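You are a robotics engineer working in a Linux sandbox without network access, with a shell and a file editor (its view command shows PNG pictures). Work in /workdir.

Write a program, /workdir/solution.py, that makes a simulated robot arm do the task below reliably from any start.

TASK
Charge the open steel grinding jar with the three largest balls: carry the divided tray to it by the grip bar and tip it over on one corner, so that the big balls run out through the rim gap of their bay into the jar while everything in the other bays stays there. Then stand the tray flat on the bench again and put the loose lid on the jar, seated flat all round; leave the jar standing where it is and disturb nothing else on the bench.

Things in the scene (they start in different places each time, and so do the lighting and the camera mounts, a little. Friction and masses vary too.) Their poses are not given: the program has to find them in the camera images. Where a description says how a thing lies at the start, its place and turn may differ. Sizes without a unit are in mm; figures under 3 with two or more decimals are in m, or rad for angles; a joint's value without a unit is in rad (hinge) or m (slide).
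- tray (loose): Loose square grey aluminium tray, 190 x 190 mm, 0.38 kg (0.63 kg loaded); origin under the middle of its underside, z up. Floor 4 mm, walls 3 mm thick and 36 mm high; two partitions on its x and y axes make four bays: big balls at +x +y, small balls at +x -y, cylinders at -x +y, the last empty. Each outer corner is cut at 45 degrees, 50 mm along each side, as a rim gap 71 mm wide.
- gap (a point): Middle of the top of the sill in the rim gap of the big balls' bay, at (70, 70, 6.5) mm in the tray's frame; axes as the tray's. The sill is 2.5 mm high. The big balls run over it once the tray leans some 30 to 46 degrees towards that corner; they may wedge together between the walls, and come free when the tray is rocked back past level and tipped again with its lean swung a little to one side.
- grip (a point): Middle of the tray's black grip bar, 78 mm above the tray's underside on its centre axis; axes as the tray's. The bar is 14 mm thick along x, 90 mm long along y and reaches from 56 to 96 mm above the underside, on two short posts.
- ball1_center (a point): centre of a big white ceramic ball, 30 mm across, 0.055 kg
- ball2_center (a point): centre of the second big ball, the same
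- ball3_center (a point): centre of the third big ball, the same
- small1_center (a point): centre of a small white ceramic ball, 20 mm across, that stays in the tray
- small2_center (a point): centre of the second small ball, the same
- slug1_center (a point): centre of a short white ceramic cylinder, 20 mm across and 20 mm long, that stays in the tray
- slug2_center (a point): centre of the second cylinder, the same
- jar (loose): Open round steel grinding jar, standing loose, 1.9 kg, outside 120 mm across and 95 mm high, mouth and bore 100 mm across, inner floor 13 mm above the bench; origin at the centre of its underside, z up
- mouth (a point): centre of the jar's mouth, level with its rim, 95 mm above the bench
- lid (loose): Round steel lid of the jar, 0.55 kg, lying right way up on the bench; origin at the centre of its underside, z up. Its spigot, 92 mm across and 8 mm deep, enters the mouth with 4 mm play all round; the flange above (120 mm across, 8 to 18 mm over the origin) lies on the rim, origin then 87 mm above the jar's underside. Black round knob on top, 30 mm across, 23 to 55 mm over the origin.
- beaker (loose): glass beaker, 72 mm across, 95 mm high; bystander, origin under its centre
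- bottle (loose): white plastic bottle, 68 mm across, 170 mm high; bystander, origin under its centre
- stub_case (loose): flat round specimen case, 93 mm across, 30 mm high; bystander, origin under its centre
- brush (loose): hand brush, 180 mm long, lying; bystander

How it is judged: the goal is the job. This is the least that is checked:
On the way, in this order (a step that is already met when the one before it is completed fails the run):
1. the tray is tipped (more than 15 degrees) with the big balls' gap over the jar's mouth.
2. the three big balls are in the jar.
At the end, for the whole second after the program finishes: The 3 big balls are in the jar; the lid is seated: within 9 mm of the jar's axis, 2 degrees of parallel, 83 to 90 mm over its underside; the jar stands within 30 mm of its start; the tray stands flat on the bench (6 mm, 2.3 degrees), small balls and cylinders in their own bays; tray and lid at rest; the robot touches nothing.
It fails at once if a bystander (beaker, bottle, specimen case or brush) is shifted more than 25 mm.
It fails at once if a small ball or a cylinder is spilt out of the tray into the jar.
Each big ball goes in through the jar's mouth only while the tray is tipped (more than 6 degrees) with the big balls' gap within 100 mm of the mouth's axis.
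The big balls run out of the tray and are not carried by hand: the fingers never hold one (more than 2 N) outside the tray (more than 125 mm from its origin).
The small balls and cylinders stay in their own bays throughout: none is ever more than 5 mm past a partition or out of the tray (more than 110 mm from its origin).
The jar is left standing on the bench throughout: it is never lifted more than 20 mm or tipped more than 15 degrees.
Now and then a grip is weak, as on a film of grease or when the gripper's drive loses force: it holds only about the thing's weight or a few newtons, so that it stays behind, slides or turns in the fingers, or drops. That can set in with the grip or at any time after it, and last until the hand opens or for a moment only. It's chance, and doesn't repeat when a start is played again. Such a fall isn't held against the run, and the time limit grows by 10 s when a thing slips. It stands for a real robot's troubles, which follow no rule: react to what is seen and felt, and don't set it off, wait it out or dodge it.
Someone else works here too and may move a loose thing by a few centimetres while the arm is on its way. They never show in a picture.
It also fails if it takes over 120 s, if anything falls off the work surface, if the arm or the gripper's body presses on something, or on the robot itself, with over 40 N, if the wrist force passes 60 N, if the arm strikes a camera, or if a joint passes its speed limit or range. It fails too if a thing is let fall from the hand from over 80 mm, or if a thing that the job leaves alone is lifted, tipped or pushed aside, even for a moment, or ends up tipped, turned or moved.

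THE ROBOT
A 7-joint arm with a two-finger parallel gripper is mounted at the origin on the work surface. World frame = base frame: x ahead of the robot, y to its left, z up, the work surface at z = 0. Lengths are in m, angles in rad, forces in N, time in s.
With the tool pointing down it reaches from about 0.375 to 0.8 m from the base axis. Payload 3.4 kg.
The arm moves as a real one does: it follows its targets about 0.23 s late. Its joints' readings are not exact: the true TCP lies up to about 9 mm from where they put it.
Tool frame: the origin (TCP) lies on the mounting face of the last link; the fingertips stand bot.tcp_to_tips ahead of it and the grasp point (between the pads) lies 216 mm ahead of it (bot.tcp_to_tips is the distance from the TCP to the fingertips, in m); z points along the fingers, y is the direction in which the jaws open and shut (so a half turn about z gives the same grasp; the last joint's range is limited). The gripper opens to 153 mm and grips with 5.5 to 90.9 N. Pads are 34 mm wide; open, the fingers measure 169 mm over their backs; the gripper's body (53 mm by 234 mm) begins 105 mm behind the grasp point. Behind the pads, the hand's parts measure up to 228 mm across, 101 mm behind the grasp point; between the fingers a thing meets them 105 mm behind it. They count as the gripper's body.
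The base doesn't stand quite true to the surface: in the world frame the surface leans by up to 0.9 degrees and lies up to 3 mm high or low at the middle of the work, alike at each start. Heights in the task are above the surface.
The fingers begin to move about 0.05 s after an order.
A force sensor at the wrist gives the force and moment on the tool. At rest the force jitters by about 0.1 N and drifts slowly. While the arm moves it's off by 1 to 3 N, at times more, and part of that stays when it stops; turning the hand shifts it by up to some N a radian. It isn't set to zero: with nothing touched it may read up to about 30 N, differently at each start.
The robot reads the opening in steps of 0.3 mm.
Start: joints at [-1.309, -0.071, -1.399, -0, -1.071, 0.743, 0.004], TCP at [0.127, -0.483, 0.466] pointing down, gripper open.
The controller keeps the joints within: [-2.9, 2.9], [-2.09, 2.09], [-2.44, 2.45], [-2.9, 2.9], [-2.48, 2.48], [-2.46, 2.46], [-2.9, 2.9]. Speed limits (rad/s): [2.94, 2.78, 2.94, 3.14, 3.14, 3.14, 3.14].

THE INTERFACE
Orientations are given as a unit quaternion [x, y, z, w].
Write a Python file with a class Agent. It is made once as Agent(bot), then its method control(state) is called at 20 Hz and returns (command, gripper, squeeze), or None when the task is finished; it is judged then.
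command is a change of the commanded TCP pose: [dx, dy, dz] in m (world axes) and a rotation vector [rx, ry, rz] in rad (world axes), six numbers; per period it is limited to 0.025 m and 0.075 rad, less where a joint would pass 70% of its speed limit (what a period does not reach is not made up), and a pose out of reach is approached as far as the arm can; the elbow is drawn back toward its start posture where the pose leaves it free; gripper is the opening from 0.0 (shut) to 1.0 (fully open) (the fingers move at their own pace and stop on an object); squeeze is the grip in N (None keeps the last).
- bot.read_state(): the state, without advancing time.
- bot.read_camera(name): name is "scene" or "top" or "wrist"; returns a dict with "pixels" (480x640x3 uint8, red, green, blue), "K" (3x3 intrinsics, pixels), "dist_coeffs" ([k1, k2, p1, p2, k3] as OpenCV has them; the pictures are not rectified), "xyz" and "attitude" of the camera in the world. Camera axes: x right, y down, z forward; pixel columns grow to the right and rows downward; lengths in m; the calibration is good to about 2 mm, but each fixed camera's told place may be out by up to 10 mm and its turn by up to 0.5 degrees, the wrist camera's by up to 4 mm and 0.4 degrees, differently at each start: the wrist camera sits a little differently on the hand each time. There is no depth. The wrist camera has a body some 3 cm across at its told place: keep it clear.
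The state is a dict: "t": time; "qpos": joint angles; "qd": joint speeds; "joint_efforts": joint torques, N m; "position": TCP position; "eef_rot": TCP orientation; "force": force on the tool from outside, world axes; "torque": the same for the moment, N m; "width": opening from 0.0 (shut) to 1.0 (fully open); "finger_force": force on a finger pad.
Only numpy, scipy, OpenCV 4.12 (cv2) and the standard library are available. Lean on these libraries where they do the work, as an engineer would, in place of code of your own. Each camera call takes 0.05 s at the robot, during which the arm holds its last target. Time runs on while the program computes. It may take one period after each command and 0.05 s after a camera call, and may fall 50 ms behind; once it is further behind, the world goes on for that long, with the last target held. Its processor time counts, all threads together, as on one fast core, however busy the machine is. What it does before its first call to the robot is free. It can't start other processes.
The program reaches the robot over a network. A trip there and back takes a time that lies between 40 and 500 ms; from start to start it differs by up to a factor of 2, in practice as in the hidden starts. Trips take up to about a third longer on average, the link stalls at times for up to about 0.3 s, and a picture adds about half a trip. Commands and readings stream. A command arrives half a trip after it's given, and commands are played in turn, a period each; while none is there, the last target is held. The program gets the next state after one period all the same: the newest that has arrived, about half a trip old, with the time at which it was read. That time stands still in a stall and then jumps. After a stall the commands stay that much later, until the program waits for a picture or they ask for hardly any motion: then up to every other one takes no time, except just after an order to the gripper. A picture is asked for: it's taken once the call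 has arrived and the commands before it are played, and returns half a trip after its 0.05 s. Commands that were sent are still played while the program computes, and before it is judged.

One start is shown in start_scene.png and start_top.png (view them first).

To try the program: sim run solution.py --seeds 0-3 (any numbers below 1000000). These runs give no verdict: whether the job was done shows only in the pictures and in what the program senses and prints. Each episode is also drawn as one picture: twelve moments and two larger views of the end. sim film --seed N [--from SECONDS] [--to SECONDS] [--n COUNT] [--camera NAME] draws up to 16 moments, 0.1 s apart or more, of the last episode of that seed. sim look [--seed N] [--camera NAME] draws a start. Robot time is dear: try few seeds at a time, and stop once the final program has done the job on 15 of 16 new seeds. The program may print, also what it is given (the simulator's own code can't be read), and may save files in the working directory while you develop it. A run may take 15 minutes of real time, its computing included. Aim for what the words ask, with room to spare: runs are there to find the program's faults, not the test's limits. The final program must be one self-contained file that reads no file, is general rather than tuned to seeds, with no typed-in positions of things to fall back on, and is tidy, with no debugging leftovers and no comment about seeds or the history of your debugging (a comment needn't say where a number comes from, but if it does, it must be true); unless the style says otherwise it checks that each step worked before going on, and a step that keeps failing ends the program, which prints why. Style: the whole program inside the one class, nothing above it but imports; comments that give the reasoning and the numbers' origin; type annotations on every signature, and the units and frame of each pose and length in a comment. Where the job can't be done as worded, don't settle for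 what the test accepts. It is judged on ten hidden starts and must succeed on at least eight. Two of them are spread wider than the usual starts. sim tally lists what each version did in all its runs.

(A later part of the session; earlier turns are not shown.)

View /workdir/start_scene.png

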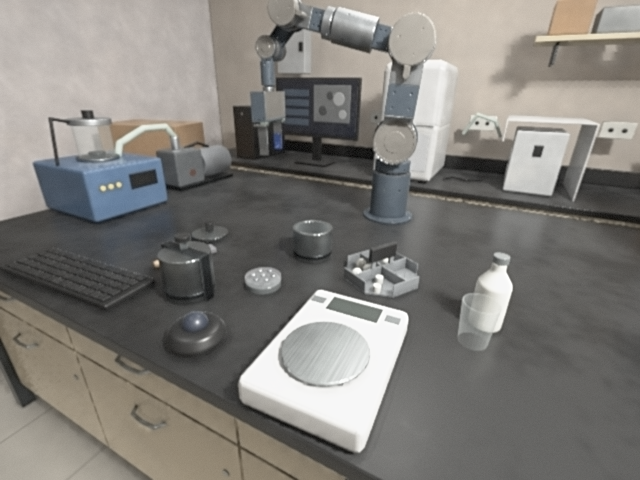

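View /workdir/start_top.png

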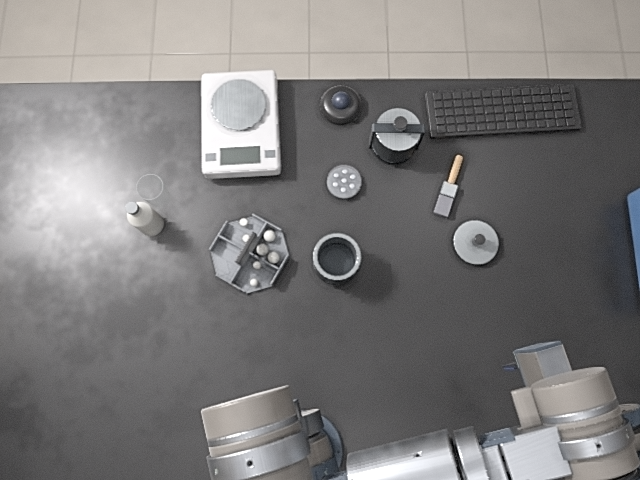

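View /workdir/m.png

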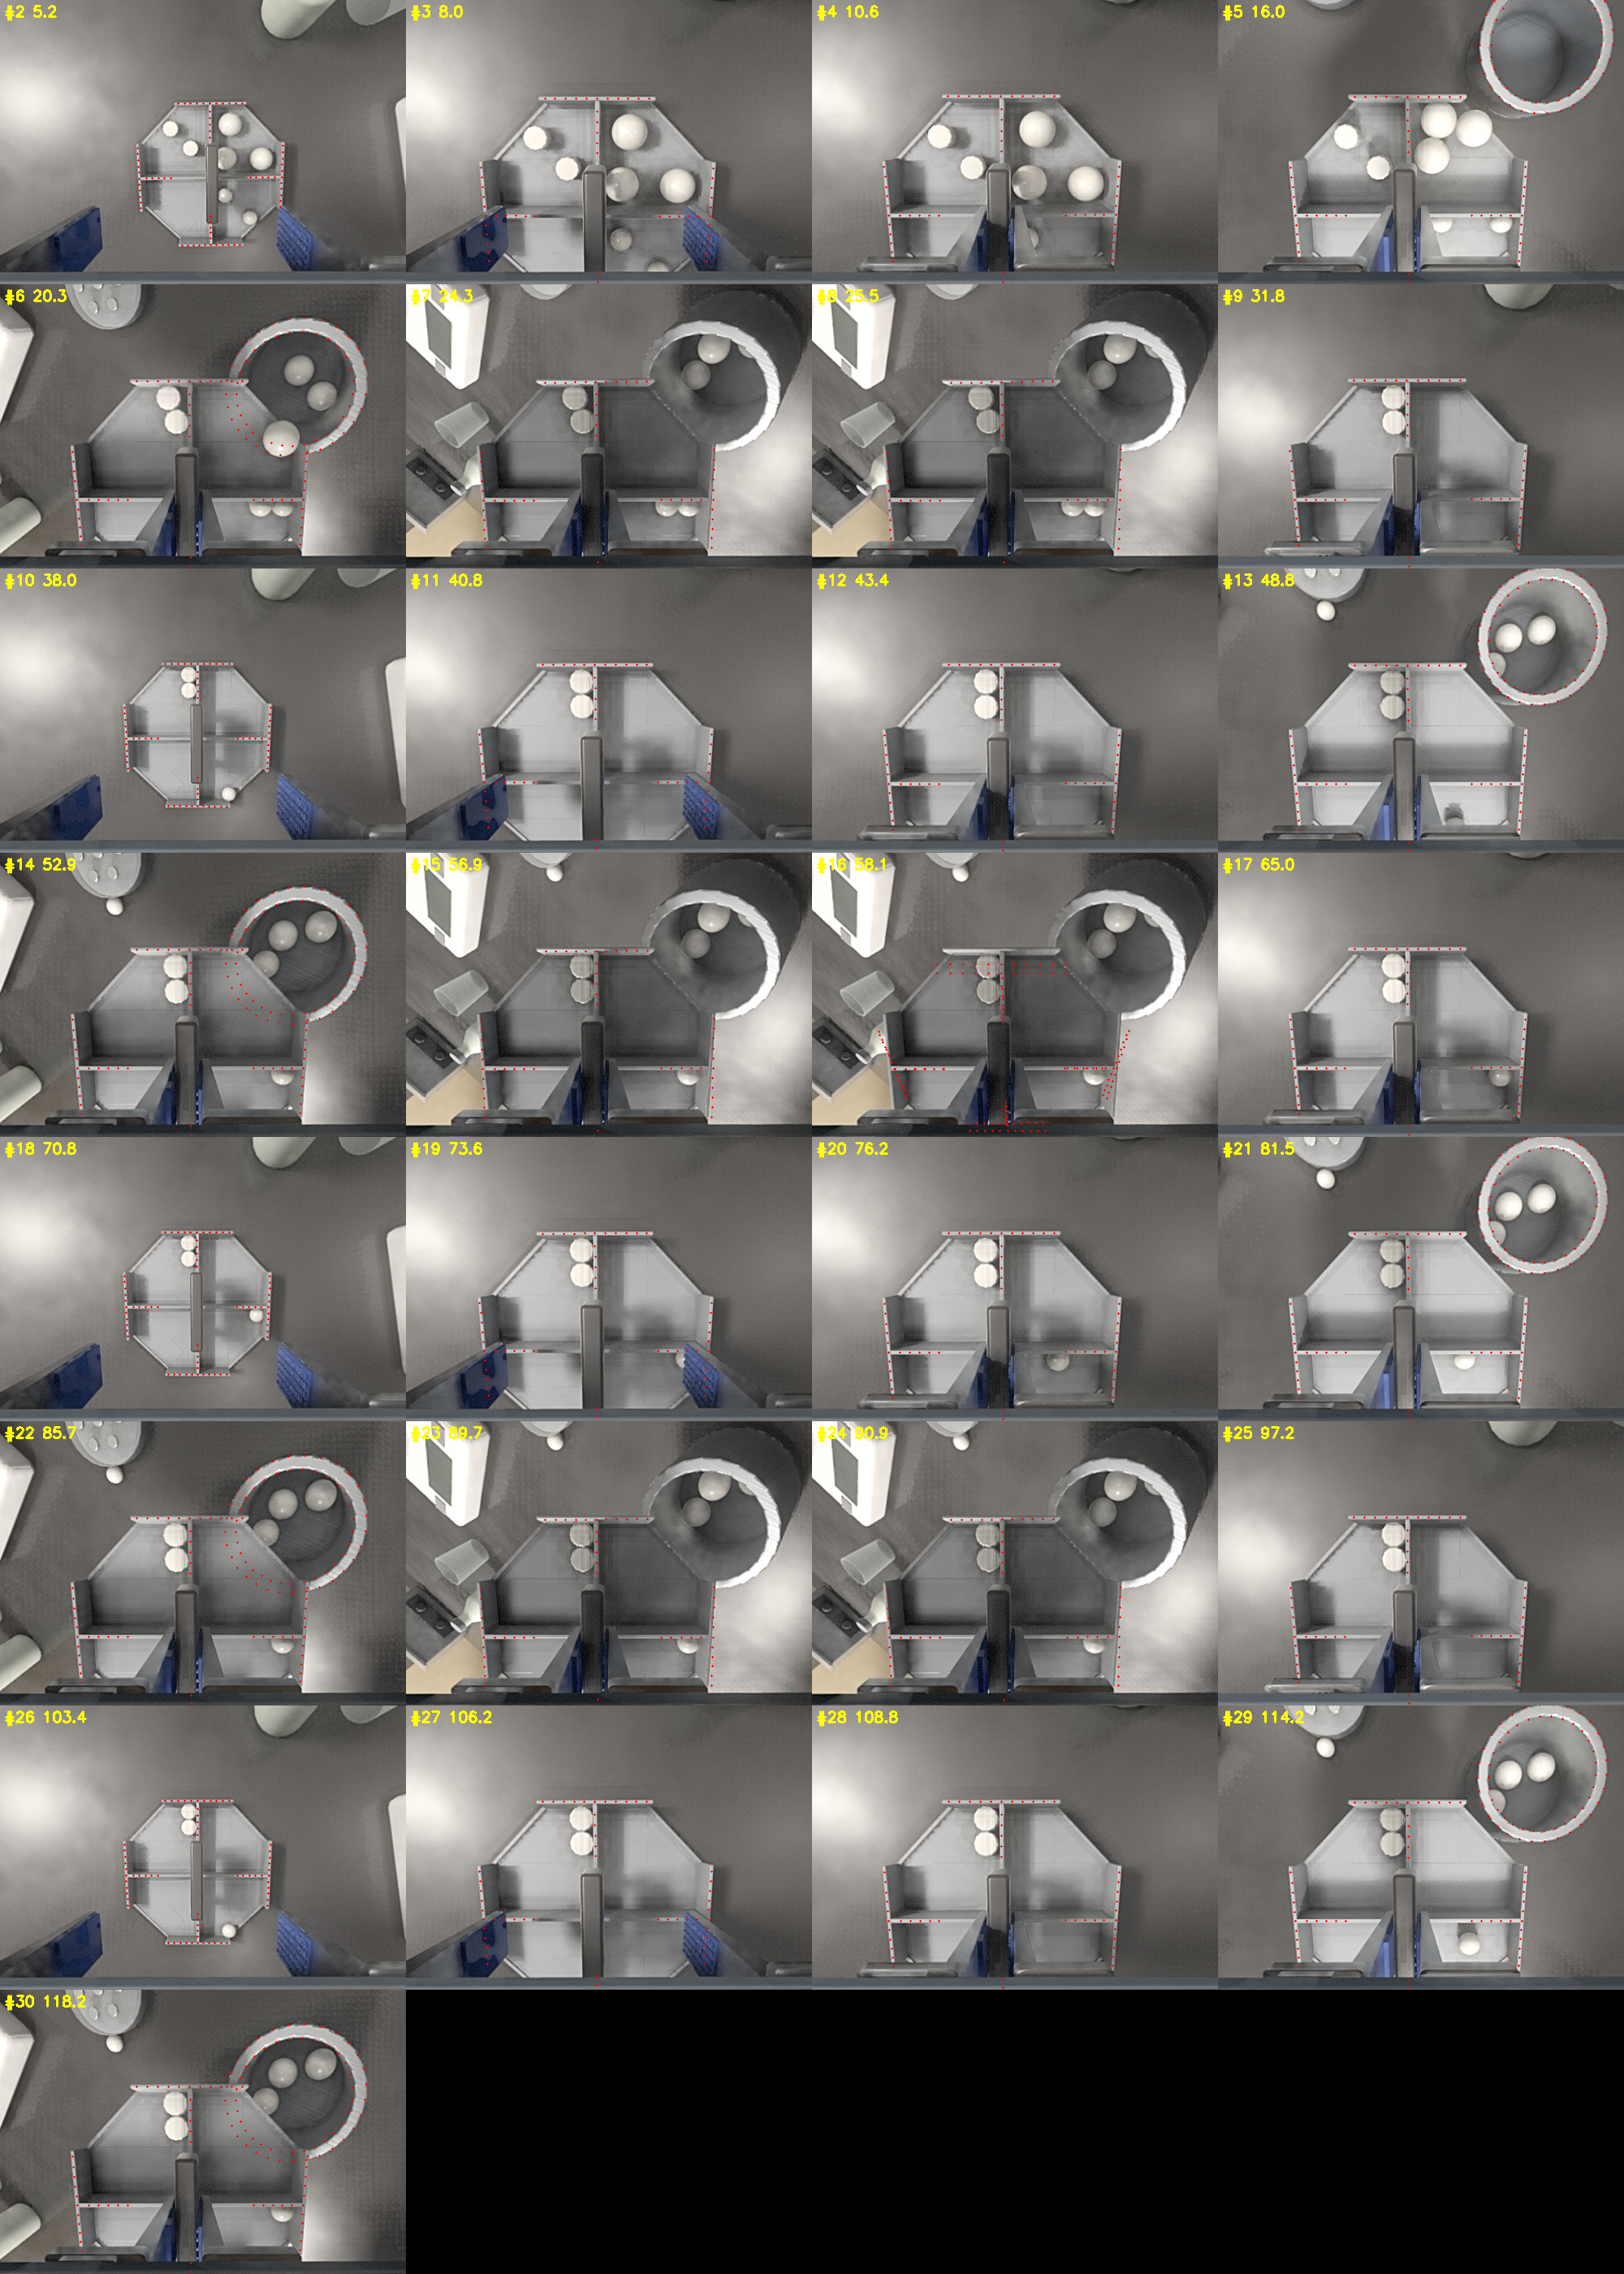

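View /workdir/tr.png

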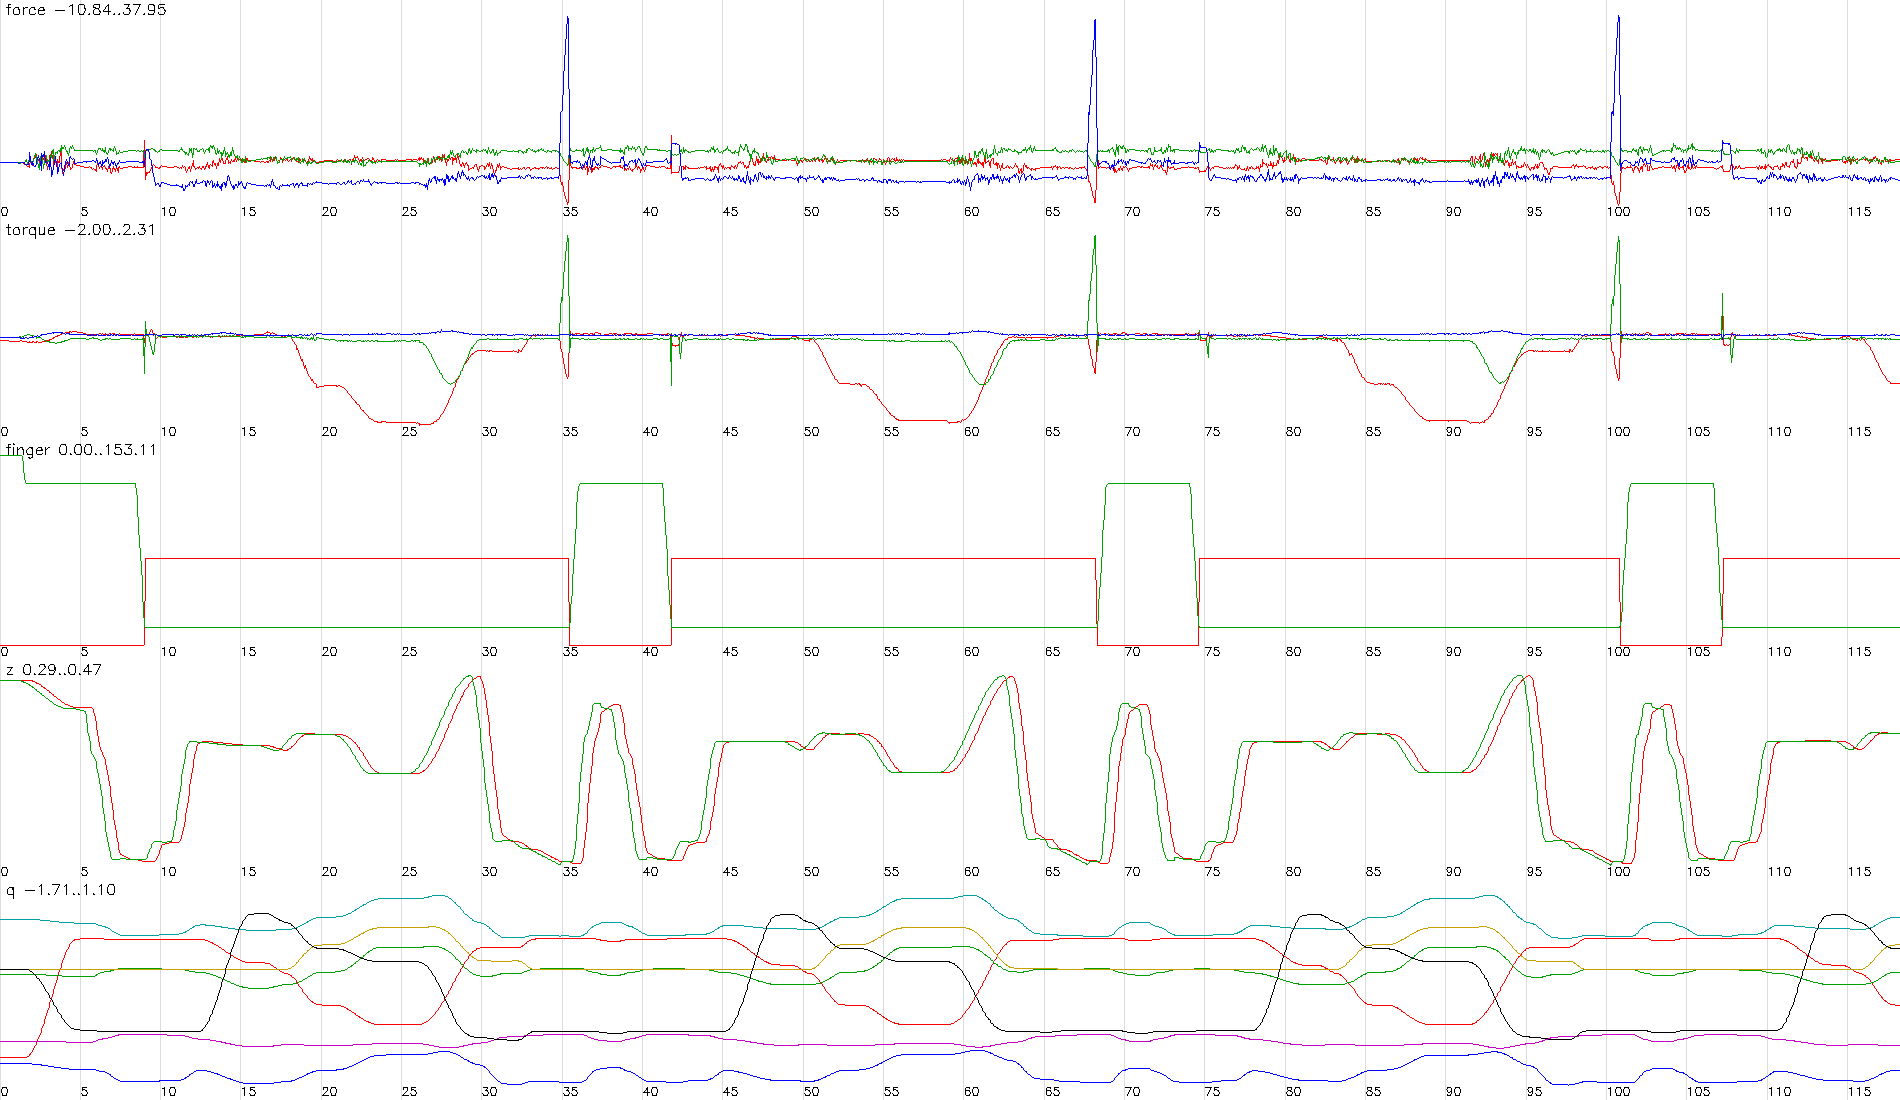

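```bash
cd /workdir; sim film --seed 1 --from 17.6 --to 20.0 --n 16 --camera wrist; sim film --seed 1 --from 11 --to 17.5 --n 16 --camera wrist
```

```text
picture: /workdir/pics/part_0_1.png
picture: /workdir/pics/part_1_1.png
```

View /workdir/pics/part_0_1.png

View /workdir/pics/part_1_1.png

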